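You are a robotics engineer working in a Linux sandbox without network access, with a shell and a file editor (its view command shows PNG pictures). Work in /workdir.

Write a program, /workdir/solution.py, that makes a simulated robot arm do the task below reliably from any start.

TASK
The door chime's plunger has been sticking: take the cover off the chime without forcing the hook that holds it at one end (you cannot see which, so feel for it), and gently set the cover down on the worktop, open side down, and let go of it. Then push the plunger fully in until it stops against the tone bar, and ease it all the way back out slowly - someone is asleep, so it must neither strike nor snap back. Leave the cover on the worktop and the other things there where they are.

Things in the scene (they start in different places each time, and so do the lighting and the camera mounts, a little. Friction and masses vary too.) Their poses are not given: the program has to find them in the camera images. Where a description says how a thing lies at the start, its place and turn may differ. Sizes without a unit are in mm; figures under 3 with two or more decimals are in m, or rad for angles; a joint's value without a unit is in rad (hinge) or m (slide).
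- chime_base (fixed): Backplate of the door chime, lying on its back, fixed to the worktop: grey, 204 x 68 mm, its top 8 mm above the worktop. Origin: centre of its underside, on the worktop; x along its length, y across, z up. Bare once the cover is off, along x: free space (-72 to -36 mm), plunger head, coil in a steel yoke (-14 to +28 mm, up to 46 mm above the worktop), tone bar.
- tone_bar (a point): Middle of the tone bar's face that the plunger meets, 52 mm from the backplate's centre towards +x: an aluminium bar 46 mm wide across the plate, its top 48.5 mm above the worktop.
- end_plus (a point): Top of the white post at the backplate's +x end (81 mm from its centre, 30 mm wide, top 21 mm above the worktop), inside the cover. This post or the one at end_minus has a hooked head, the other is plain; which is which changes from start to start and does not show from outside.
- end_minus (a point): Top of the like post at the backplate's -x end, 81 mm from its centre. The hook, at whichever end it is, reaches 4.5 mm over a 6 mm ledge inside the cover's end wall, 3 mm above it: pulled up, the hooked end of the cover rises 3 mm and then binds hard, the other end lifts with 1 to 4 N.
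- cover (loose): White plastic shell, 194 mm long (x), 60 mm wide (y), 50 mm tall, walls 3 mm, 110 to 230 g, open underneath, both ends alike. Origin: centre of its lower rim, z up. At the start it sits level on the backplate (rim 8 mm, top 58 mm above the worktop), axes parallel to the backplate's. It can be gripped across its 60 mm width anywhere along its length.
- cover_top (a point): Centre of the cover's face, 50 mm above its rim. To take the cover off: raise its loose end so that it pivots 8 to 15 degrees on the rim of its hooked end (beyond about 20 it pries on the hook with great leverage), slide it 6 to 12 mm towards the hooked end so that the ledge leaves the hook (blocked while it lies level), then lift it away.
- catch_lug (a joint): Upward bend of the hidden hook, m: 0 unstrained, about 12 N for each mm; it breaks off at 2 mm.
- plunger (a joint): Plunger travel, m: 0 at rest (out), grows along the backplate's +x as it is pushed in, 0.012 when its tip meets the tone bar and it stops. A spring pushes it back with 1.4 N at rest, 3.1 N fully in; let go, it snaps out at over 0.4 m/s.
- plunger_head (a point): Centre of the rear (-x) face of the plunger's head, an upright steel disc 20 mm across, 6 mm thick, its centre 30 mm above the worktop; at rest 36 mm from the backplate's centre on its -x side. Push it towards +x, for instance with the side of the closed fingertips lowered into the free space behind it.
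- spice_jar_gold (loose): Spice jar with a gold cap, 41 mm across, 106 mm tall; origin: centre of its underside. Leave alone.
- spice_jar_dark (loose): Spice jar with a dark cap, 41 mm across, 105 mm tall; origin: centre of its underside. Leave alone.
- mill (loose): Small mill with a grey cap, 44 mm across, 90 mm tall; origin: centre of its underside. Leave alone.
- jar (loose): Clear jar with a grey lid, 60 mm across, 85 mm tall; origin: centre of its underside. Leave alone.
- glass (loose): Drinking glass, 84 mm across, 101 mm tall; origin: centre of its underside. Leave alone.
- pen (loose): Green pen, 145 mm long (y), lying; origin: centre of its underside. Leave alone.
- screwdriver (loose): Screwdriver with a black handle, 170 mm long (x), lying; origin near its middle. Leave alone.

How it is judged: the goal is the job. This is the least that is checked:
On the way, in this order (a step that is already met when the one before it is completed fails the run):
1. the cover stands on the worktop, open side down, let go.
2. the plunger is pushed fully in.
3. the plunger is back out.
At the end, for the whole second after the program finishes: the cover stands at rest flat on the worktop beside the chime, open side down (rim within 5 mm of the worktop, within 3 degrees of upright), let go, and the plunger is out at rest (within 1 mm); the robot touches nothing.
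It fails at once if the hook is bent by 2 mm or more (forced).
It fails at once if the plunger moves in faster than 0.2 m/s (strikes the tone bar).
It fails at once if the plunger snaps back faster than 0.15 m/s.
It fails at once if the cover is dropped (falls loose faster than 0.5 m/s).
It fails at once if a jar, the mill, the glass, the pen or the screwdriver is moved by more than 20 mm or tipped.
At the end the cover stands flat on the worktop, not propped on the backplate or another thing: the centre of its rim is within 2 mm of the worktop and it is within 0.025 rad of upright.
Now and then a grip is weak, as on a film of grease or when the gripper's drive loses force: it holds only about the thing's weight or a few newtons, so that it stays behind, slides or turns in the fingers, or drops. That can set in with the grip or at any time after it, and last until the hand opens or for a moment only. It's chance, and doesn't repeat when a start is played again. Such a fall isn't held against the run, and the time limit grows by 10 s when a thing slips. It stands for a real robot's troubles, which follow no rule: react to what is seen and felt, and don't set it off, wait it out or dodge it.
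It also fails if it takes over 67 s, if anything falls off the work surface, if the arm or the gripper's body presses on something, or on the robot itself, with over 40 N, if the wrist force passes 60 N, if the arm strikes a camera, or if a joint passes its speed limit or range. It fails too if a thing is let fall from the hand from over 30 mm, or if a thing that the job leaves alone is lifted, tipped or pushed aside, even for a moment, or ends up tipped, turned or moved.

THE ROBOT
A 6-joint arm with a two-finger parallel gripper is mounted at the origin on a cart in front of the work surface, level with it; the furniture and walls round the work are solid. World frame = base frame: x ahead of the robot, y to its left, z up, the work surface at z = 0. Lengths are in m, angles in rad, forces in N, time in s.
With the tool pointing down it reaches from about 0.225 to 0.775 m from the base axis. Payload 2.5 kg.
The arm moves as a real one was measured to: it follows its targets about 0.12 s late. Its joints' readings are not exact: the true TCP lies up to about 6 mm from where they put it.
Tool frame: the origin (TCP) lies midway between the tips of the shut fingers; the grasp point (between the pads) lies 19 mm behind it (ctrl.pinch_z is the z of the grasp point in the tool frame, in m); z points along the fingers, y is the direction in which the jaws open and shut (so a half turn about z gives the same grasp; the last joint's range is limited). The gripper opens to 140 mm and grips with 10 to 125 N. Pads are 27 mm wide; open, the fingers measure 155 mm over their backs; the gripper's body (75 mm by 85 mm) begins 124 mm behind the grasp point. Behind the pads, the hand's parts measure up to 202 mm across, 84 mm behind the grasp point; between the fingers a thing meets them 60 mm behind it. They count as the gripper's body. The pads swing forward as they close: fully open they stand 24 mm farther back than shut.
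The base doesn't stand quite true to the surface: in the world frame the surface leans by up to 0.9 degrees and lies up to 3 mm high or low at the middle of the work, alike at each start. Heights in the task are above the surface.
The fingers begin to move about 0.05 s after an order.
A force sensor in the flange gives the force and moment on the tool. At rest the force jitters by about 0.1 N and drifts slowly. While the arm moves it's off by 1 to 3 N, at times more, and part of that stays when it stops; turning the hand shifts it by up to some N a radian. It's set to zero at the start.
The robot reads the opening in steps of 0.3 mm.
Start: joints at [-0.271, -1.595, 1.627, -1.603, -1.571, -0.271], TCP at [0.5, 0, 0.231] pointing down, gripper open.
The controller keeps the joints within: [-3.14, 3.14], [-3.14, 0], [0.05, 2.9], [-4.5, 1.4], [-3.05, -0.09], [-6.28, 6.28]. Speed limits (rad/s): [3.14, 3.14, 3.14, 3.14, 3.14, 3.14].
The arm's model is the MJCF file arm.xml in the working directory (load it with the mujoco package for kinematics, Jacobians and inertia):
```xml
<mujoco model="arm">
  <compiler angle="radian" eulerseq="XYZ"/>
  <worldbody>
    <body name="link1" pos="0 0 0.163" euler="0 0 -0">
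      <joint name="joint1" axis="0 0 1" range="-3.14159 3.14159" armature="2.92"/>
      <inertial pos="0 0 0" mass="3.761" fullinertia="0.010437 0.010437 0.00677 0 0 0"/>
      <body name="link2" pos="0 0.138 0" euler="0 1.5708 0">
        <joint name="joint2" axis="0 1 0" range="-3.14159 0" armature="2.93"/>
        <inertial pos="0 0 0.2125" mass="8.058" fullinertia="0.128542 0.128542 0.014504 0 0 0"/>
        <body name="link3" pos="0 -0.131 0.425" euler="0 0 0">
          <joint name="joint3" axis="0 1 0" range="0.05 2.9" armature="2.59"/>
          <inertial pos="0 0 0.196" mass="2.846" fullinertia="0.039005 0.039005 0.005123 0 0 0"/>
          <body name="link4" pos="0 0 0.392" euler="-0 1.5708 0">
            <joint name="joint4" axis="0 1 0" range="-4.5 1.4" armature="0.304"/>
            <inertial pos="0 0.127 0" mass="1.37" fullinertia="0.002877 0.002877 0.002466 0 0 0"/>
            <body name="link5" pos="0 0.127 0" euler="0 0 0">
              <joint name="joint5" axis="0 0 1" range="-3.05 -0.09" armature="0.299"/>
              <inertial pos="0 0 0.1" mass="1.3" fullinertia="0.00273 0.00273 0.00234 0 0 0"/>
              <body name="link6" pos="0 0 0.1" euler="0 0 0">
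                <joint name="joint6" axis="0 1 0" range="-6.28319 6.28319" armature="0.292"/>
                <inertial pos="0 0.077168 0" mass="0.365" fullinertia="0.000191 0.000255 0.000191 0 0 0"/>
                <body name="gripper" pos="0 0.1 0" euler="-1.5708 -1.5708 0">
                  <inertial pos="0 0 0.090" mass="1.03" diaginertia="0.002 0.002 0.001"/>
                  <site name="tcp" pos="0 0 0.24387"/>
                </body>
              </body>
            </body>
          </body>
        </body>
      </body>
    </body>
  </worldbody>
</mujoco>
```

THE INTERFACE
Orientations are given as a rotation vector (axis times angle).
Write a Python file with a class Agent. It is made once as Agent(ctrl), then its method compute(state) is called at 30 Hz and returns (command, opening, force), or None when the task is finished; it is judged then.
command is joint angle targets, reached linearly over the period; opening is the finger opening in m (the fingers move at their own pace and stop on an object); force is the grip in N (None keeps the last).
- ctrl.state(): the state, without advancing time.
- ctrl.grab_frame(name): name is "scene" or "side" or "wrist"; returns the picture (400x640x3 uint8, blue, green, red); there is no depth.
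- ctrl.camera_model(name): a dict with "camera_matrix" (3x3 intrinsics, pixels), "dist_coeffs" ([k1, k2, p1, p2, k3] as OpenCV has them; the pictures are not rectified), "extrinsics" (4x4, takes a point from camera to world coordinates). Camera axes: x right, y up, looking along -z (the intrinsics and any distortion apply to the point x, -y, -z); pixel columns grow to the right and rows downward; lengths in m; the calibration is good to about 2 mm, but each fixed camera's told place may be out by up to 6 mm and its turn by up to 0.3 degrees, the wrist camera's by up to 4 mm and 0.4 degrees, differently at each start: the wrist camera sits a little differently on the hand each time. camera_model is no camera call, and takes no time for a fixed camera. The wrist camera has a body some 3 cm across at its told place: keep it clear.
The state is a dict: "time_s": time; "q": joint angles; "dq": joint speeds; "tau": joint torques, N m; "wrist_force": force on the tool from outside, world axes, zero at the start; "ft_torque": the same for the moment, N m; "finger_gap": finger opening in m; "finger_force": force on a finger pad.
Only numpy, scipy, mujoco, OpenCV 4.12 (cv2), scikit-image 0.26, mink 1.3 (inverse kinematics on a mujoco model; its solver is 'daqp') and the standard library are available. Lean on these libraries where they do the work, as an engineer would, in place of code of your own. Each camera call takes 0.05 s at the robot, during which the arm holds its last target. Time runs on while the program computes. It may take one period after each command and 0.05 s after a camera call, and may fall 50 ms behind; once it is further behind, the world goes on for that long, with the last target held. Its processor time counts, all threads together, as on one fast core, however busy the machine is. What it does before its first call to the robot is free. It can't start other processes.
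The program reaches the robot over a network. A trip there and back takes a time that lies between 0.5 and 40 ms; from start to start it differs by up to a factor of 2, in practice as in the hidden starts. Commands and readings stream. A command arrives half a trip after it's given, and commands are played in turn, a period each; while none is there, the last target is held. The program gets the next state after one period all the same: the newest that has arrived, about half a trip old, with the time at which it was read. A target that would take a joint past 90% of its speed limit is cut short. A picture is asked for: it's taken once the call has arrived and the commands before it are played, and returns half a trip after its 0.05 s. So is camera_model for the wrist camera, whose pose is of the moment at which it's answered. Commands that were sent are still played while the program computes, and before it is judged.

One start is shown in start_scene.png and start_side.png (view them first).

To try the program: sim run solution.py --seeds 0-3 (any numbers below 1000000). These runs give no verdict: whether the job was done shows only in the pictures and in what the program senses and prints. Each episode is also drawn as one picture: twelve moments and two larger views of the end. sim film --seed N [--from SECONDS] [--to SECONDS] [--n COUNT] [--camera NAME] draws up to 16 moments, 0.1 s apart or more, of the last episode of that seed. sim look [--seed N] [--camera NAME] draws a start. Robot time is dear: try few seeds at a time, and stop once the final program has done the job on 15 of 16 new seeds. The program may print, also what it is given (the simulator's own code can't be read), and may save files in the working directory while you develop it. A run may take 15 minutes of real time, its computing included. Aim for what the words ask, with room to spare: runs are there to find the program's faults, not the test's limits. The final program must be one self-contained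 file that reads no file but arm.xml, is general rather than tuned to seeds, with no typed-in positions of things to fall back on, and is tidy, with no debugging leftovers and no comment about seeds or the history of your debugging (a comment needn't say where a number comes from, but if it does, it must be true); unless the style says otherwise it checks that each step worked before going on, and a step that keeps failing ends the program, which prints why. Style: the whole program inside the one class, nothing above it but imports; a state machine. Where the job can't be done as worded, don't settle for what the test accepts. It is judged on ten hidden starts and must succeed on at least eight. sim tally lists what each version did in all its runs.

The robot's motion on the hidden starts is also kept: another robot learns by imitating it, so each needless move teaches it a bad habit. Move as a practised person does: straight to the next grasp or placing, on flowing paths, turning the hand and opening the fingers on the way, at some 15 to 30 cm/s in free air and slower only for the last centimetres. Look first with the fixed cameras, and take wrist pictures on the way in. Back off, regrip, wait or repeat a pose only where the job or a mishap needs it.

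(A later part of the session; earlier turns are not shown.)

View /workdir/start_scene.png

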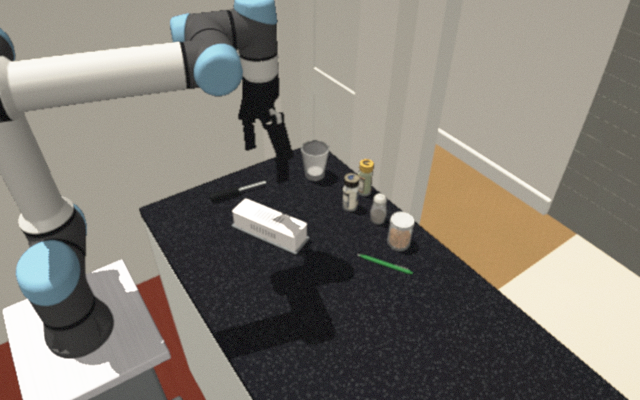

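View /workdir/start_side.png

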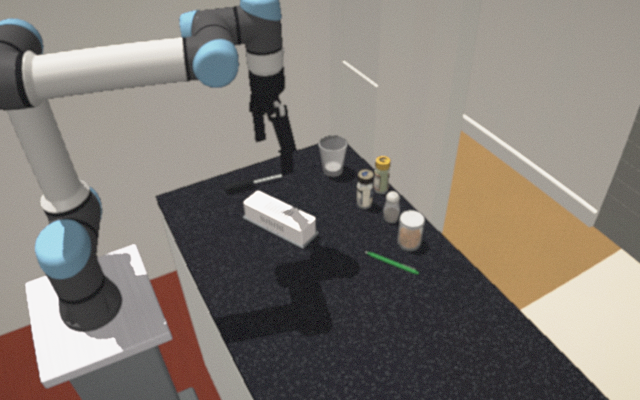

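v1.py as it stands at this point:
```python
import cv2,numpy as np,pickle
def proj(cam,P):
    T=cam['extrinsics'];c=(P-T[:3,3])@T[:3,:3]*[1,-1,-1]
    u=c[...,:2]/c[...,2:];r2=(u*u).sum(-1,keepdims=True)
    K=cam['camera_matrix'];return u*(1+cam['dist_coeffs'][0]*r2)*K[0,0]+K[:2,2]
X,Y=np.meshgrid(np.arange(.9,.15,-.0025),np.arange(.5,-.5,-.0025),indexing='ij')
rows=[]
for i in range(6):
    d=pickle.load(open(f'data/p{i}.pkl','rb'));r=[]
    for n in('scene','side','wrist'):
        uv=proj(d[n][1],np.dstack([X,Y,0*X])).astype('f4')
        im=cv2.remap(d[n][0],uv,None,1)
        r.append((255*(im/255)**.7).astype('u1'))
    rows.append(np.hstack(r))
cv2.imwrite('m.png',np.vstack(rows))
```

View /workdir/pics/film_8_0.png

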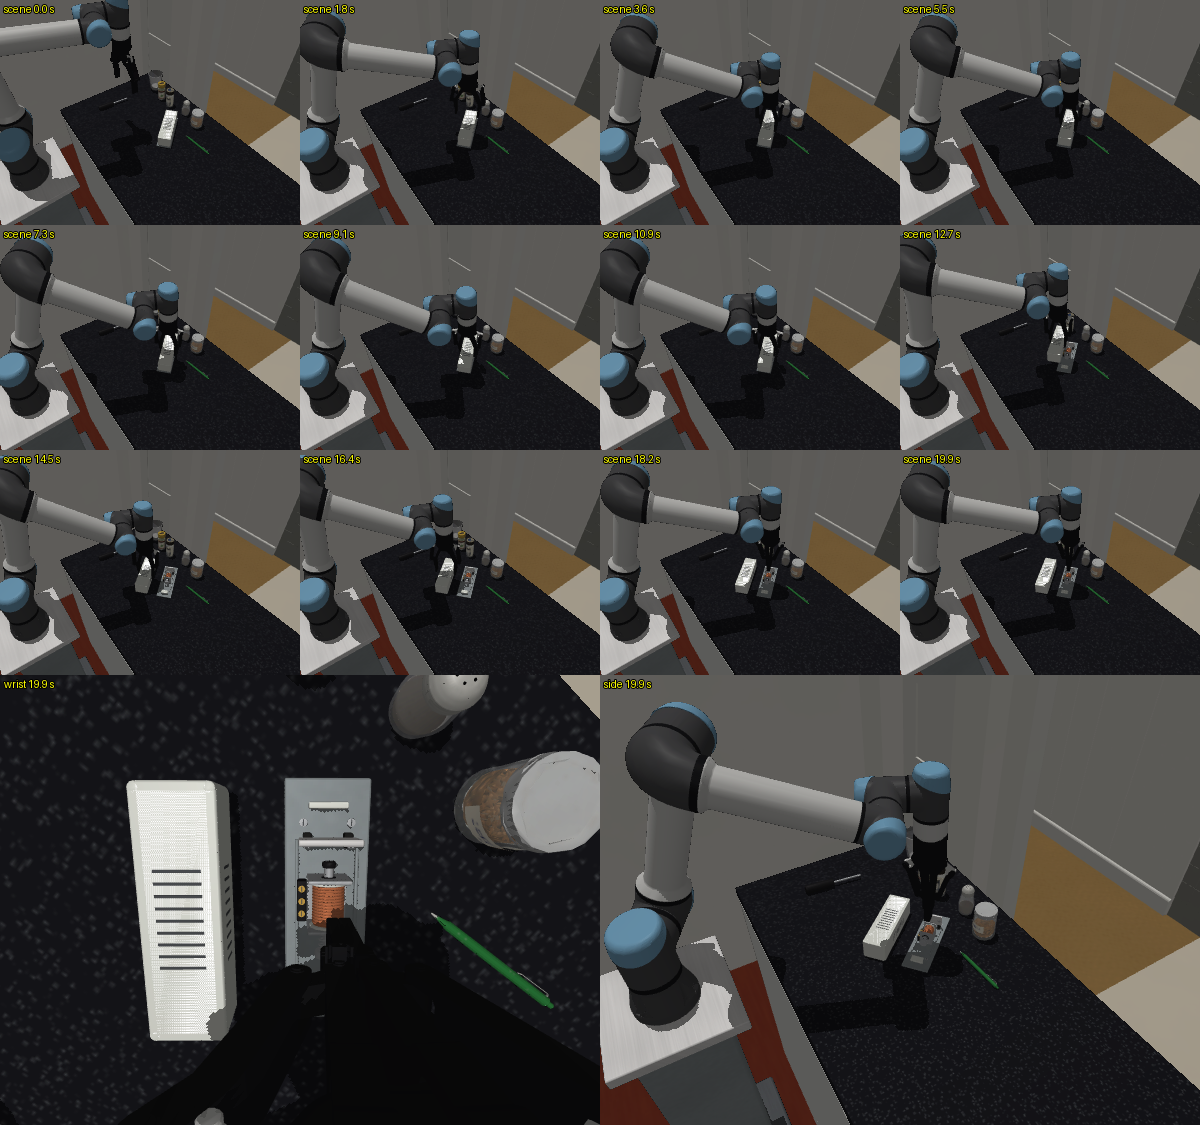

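```bash
cd /workdir; python3 -c "
import cv2,numpy as np,pickle
for f,o in (('620','m.png'),('570','m2.png')):
  L,P=pickle.load(open(f'data/e_{f}.pkl','rb'))
  I=[]
  for s,n,v,t0,t1 in P[3:]:
    im=v['image'].copy();cv2.putText(im,s,(5,20),0,.7,(0,0,255),2);I.append(im);print(s,n,t0['time_s'],t1['time_s'])
  I=[I[i] for i in (1,2,3,5,6,7,9,10,11)]
  cv2.imwrite(o,np.vstack([np.hstack(I[i:i+3]) for i in (0,3,6)]))
"
```

View /workdir/m.png

View /workdir/m2.png

```text
approach wrist 1.2417 1.3
approach wrist 1.8 1.8667
approach wrist 3.0667 3.1333
grip wrist 4.1333 4.1917
hold wrist 5.925 5.9917
slide wrist 9.9917 10.0583
lift wrist 12.0583 12.1167
over scene 16.4833 16.55
over side 16.55 16.6167
over wrist 16.6167 16.675
over wrist 17.175 17.2417
over wrist 18.4417 18.5083
approach wrist 1.2583 1.325
approach wrist 1.825 1.8833
approach wrist 3.0833 3.15
grip wrist 4.15 4.2167
hold wrist 5.9833 6.0417
slide wrist 10.0417 10.1083
lift wrist 12.1083 12.1667
over scene 16.7 16.7667
over side 16.7667 16.825
over wrist 16.825 16.8833
over wrist 17.3833 17.45
over wrist 18.65 18.7083
```

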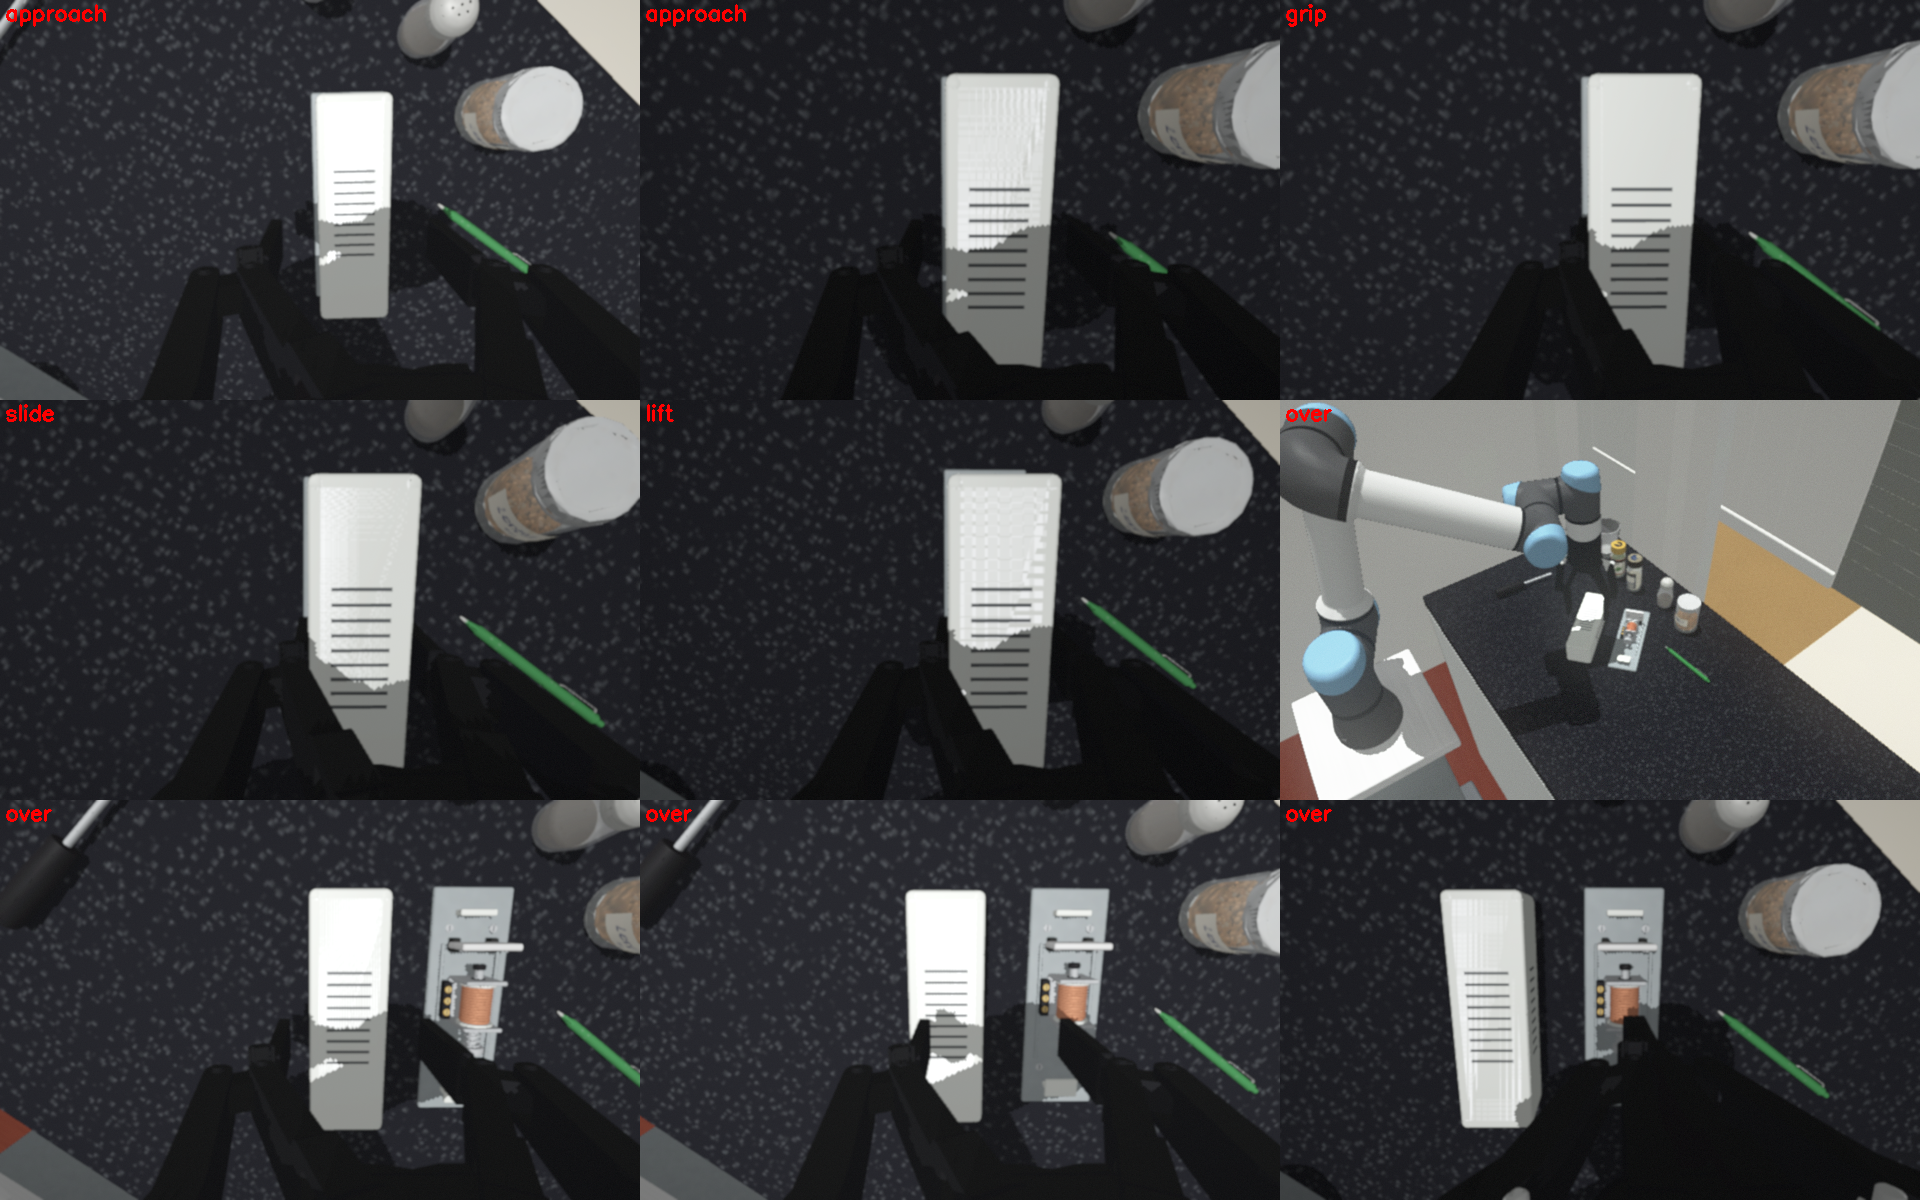

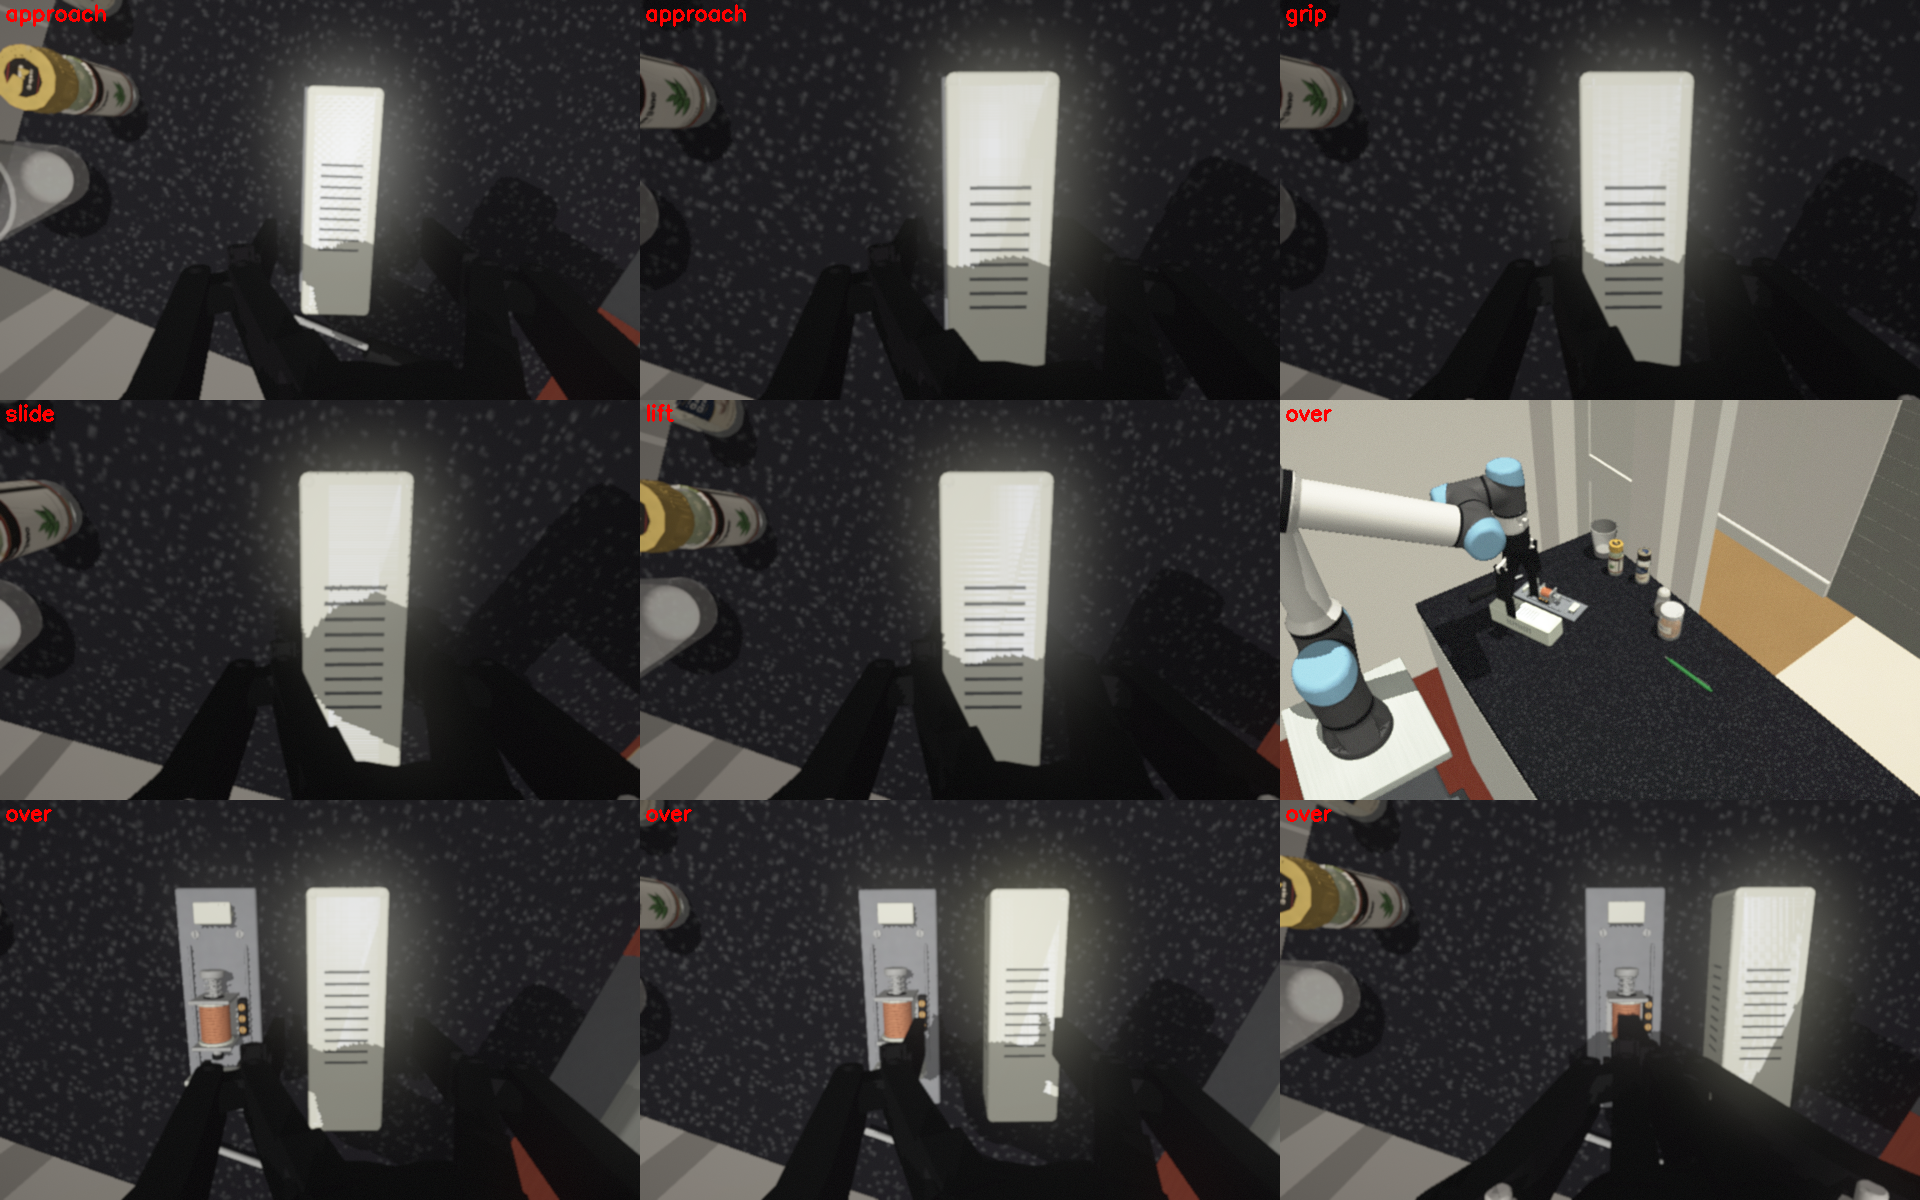

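```bash
cd /workdir; cat > t2.py <<'E'
import time,pickle
exec(open('exp.py').read())
np.set_printoptions(precision=4,suppress=True,linewidth=200)
a=Agent(None);rows=[]
for i in range(6):
    d=pickle.load(open(f'data/p{i}.pkl','rb'));im=d['wrist'][0];g=cv2.medianBlur(cv2.cvtColor(im,6),3)
    v=dict(d['wrist'][1]);v['extrinsics']=np.linalg.inv(a.fk(d['st']['q']))@v['extrinsics']
    half=d['st']['finger_gap']/2
    pts=[];out=[]
    for s in(-1,1):
        for x in np.linspace(-.009,.011,12): pts.append((x,s*half,.024));out.append((0,-s,0))
        for z in np.linspace(.028,.05,8): pts.append((.0135,s*(half+(.0 if 0 else 0.0)),z));out.append((1,0,0))
    pts=np.array(pts);out=np.array(out)*.0012
    sh=np.stack(np.meshgrid(*[np.arange(-.007,.0071,.00025)]*2,0,indexing='ij'),-1).reshape(-1,1,3)
    lg=np.log(cv2.GaussianBlur(g,(0,0),.8)+5.).astype('f4')
    f=lambda P:cv2.remap(lg,a.project(v,P).astype('f4'),None,1)
    sc=np.clip(f(pts+sh+out)-f(pts+sh-out),-.3,.5)
    b=sc.mean(1).argmax()
    print(i,sh[b,0]*1e3,sc.mean(1).max(),sh[sc[:,:20].mean(1).argmax(),0]*1e3,sh[sc[:,20:].mean(1).argmax(),0]*1e3)
    o=cv2.resize((255*(im/255)**.6).astype('u1'),None,fx=4,fy=4)
    for q in a.project(v,pts+sh[b]): cv2.circle(o,tuple((q*4+1.5).round().astype(int)),2,(0,0,255),-1)
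    rows.append(np.hstack([o[840:1140,760:1060],o[840:1140,1800:2100]]))
cv2.imwrite('m.png',np.vstack([np.hstack(rows[i:i+2]) for i in(0,2,4)]))
for f in('620','570'):
    L,P=pickle.load(open(f'data/e_{f}.pkl','rb'))
    eye=np.linalg.inv(a.fk(P[2][4]['q']))@P[2][2]['extrinsics']
    S=sorted({s['time_s']:s for s in [l[1] for l in L]+[p[4] for p in P]}.items());T=np.array([s[0] for s in S]);Q=np.array([s[1]['q'] for s in S])
    p0=np.array([.6209,-.1568,0,.71,0,0] if f=='620' else [.5682,.1132,0,-1.169,0,0])
    for k in(2,3,4,5):
      for back in((0,.025,.05,.075) if k in(3,4) else (0,)):
        st=P[k][4];q=np.array([np.interp(st['time_s']-back,T,Q[:,j]) for j in range(6)])
        v=dict(P[k][2],extrinsics=a.fk(q)@eye)
        print(f,k,back,*a.fit([v],p0,a.chime_boxes,(.015,.006,.004)),a.fit([v],p0,a.chime_boxes,(.015,.006,.004),(0,1,2,3))[0][:4])
E
python3 t2.py
```

View /workdir/m.png

```text
0 [2.25 0.   0.  ] 0.2909146 [ 2.25 -0.75  0.  ] [2.   1.25 0.  ]
1 [1.75 2.75 0.  ] 0.2010431 [1.5 2.5 0. ] [-7.   3.5  0. ]
2 [ 1.   -0.75  0.  ] 0.27776673 [ 1.25 -1.5   0.  ] [-0.75  0.    0.  ]
3 [-0.5  -0.75  0.  ] 0.4092819 [-0.5  -1.25  0.  ] [-1.25 -0.75  0.  ]
4 [4.5  0.75 0.  ] 0.42987522 [4.5  0.75 0.  ] [5.75 0.75 0.  ]
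5 [ 5.25 -0.5   0.  ] 0.42849177 [ 4.75 -1.5   0.  ] [ 5.75 -0.25  0.  ]
620 2 0 [ 0.6203 -0.1536  0.      0.7033  0.      0.    ] 0.953125 [ 0.6196 -0.1515  0.0052  0.7037]
620 3 0 [ 0.6281 -0.159   0.      0.7416  0.      0.    ] 0.9041095890410958 [ 0.628  -0.159   0.0001  0.7417]
620 3 0.025 [ 0.6235 -0.1563  0.      0.7187  0.      0.    ] 0.9014084507042254 [ 0.623  -0.1556  0.0035  0.7204]
620 3 0.05 [ 0.6193 -0.1535  0.      0.6963  0.      0.    ] 0.8873239436619719 [ 0.618  -0.1521  0.0073  0.6981]
620 3 0.075 [ 0.615  -0.1507  0.      0.6728  0.      0.    ] 0.8873239436619719 [ 0.6128 -0.1485  0.011   0.6772]
620 4 0 [ 0.6215 -0.1576  0.      0.715   0.      0.    ] 0.9871794871794872 [ 0.6216 -0.1567  0.0044  0.7149]
620 4 0.025 [ 0.6208 -0.1566  0.      0.7095  0.      0.    ] 0.8846153846153846 [ 0.6207 -0.1557  0.0052  0.7102]
620 4 0.05 [ 0.62   -0.1558  0.      0.7053  0.      0.    ] 0.7948717948717948 [ 0.6199 -0.1546  0.0059  0.7053]
620 4 0.075 [ 0.6191 -0.1548  0.      0.6995  0.      0.    ] 0.7051282051282052 [ 0.619  -0.1535  0.0068  0.7007]
620 5 0 [ 0.6216 -0.1561  0.      0.7071  0.      0.    ] 0.5892857142857143 [ 0.6202 -0.1557  0.0058  0.7069]
570 2 0 [ 0.5636  0.1164  0.     -1.1623  0.      0.    ] 1.0 [ 0.5638  0.1147  0.0062 -1.1662]
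570 3 0 [ 0.5737  0.12    0.     -1.2439  0.      0.    ] 0.8985507246376812 [ 0.5736  0.1201  0.0008 -1.2439]
570 3 0.025 [ 0.5702  0.1176  0.     -1.2085  0.      0.    ] 0.8985507246376812 [ 0.5703  0.1178  0.0041 -1.2099]
570 3 0.05 [ 0.5667  0.1151  0.     -1.1754  0.      0.    ] 0.8955223880597015 [ 0.5669  0.1154  0.0079 -1.1761]
570 3 0.075 [ 0.5629  0.1125  0.     -1.1407  0.      0.    ] 0.8955223880597015 [ 0.5633  0.1128  0.0115 -1.1419]
570 4 0 [ 0.5686  0.1139  0.     -1.1754  0.      0.    ] 0.8875 [ 0.5691  0.114   0.0047 -1.1774]
570 4 0.025 [ 0.5682  0.113   0.     -1.1691  0.      0.    ] 0.8875 [ 0.5687  0.1133  0.0054 -1.1695]
570 4 0.05 [ 0.5677  0.1122  0.     -1.1627  0.      0.    ] 0.8860759493670886 [ 0.5683  0.1126  0.0062 -1.1625]
570 4 0.075 [ 0.5672  0.1111  0.     -1.1522  0.      0.    ] 0.8846153846153846 [ 0.5678  0.1117  0.0072 -1.1528]
570 5 0 [ 0.5681  0.1111  0.     -1.1608  0.      0.    ] 0.7345132743362832 [ 0.5689  0.1122  0.0054 -1.1628]
```

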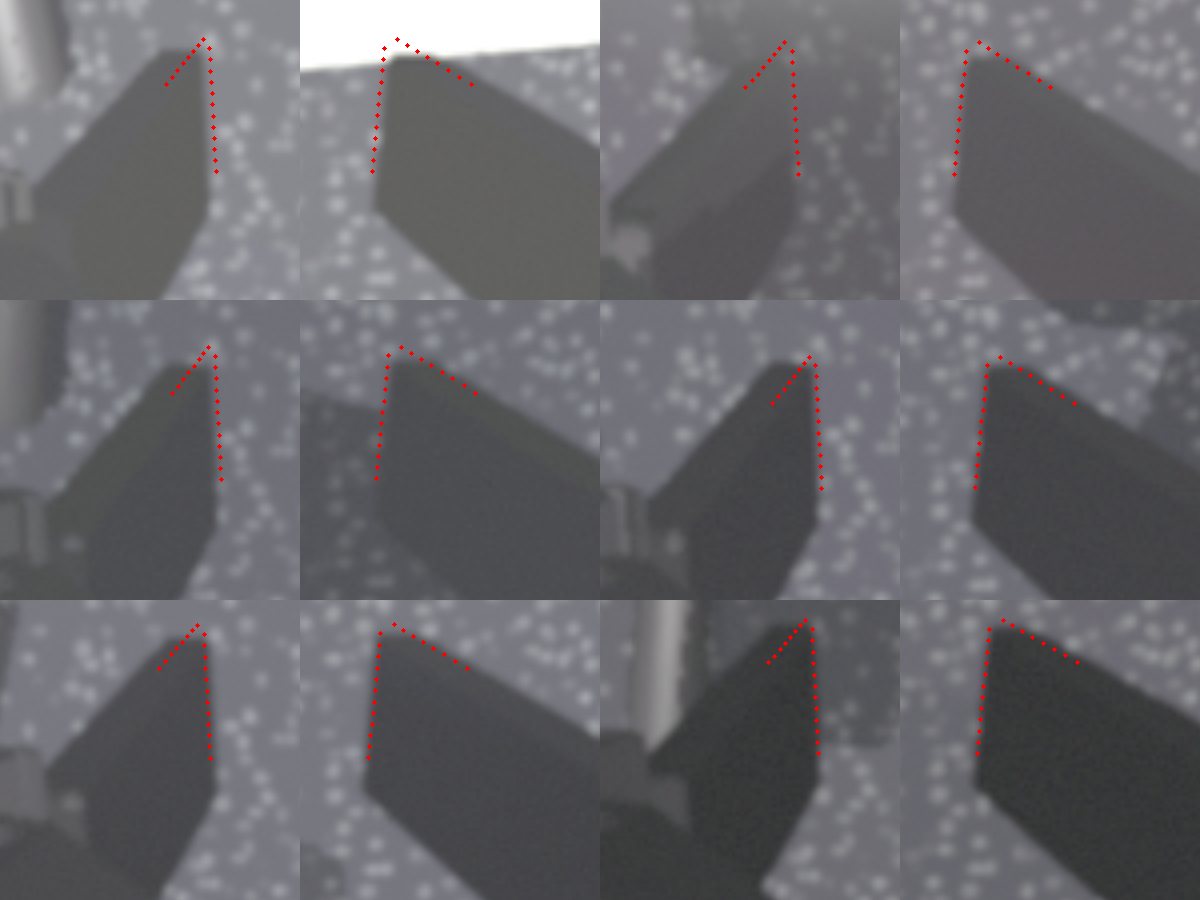

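```bash
cd /workdir; cat > t3.py <<'E'
import time,pickle
exec(open('exp.py').read())
np.set_printoptions(precision=4,suppress=True,linewidth=200)
a=Agent(None);rows=[]
def cal(v,half,dz=0):
    pts=[];out=[]
    for s in(-1,1):
        for t in np.linspace(0,1,10):
            pts+=[(-.011+.022*t,s*half,.024),(.0135,s*(half+.0075),.028+.03*t),(-.0135,s*half,.028+.02*t)]
            out+=[(0,-s,0),(1,0,0),(-1,0,0)]
    pts=np.array(pts)+(0,0,dz);out=np.array(out)*.001
    sh=np.stack(np.meshgrid(*[np.arange(-.007,.0071,.00035)]*2,0,indexing='ij'),-1).reshape(-1,1,3)
    lg=np.log(cv2.GaussianBlur(v['grey'].astype('f4'),(0,0),.8)+5.)
    f=lambda P:cv2.remap(lg,a.project(v,P).astype('f4'),None,1)
    sc=np.clip(f(pts+sh+out)-f(pts+sh-out),-.3,.4).mean(1)
    b=sc.argmax();return sh[b,0],sc[b],pts
for i in range(6):
    d=pickle.load(open(f'data/p{i}.pkl','rb'));im=d['wrist'][0];g=cv2.medianBlur(cv2.cvtColor(im,6),3)
    v=dict(d['wrist'][1],grey=g);v['extrinsics']=np.linalg.inv(a.fk(d['st']['q']))@v['extrinsics']
    print(i,[(cal(v,.07,dz)[0][:2]*1e3,round(float(cal(v,.07,dz)[1]),2)) for dz in(-.003,0,.002,.004)])
    sh,s,pts=cal(v,.07)
    o=cv2.resize((255*(im/255)**.6).astype('u1'),None,fx=4,fy=4)
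    for q in a.project(v,pts+sh): cv2.circle(o,tuple((q*4+1.5).round().astype(int)),2,(0,0,255),-1)
    rows.append(np.hstack([o[840:1200,760:1060],o[840:1200,1800:2100]]))
cv2.imwrite('m.png',np.vstack([np.hstack(rows[i:i+2]) for i in(0,2,4)]))
for f in('620','570'):
    L,P=pickle.load(open(f'data/e_{f}.pkl','rb'))
    eye=np.linalg.inv(a.fk(P[2][4]['q']))@P[2][2]['extrinsics']
    sh=cal(dict(P[2][2],extrinsics=eye),.07)[0];eye[:3,3]-=sh;print(f,sh)
    for k in(6,7,8,9):
        v=dict(P[k][2],extrinsics=eye);p0=np.array([0,0,-.013,0,0,0.])
        box=[a.corners(a.COVER)]
        print(P[k][0],*a.fit([v],p0,box,(.01,.003),(0,2,4)),*a.fit([v],p0,box,(.003,.002),(0,1,2,3)))
E
python3 t3.py
```

View /workdir/m.png

```text
0 [(array([-0.  , -1.05]), 0.22), (array([-0.  , -0.35]), 0.28), (array([ 0.35, -0.  ]), 0.31), (array([0.35, 0.35]), 0.3)]
1 [(array([-2.1 ,  1.75]), 0.19), (array([-1.75,  2.45]), 0.23), (array([-1.75,  2.8 ]), 0.23), (array([-1.75,  2.8 ]), 0.2)]
2 [(array([-2.8 , -0.35]), 0.2), (array([-2.45, -0.7 ]), 0.25), (array([-2.45, -0.7 ]), 0.26), (array([-2.45, -0.7 ]), 0.24)]
3 [(array([-2.8 , -0.35]), 0.3), (array([-2.8 , -0.35]), 0.34), (array([-2.8 , -0.35]), 0.34), (array([-2.8, -0. ]), 0.31)]
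4 [(array([ 1.4, -0. ]), 0.34), (array([1.4 , 0.35]), 0.34), (array([1.4 , 0.35]), 0.3), (array([ 1.4, -0. ]), 0.3)]
5 [(array([ 3.15, -0.7 ]), 0.33), (array([ 3.15, -0.35]), 0.35), (array([ 3.15, -0.35]), 0.35), (array([ 3.15, -0.35]), 0.31)]
620 [-0.0025 -0.0007  0.    ]
grip [ 0.0032  0.     -0.0128  0.     -0.005   0.    ] 0.7394957983193278 [ 0.0377 -0.0004 -0.0136 -0.0037  0.      0.    ] 0.6446280991735537
hold [ 0.0035  0.     -0.0127  0.     -0.0115  0.    ] 0.7394957983193278 [ 0.0216 -0.0002 -0.0132 -0.0045  0.      0.    ] 0.628099173553719
slide [ 0.0033  0.     -0.0125  0.     -0.0092  0.    ] 0.6218487394957983 [-0.0433  0.0003 -0.0119 -0.001   0.      0.    ] 0.32727272727272727
lift [ 0.005   0.     -0.0126  0.     -0.0103  0.    ] 0.5630252100840336 [-0.0409  0.0005 -0.0114 -0.004   0.      0.    ] 0.34545454545454546
570 [-0.0018  0.0024  0.    ]
grip [ 0.0023  0.     -0.0133  0.      0.0289  0.    ] 0.7394957983193278 [-0.004   0.0004 -0.0119  0.0098  0.      0.    ] 0.5726495726495726
hold [ 0.0022  0.     -0.0137  0.      0.0317  0.    ] 0.7478991596638656 [ 0.0056  0.0005 -0.0122  0.0094  0.      0.    ] 0.6050420168067226
slide [ 0.0025  0.     -0.0139  0.      0.0246  0.    ] 0.7394957983193278 [ 0.001   0.0005 -0.0121  0.0082  0.      0.    ] 0.5966386554621849
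lift [ 0.0024  0.     -0.0138  0.      0.0255  0.    ] 0.7394957983193278 [-0.0043  0.0005 -0.0121  0.009   0.      0.    ] 0.5726495726495726
```

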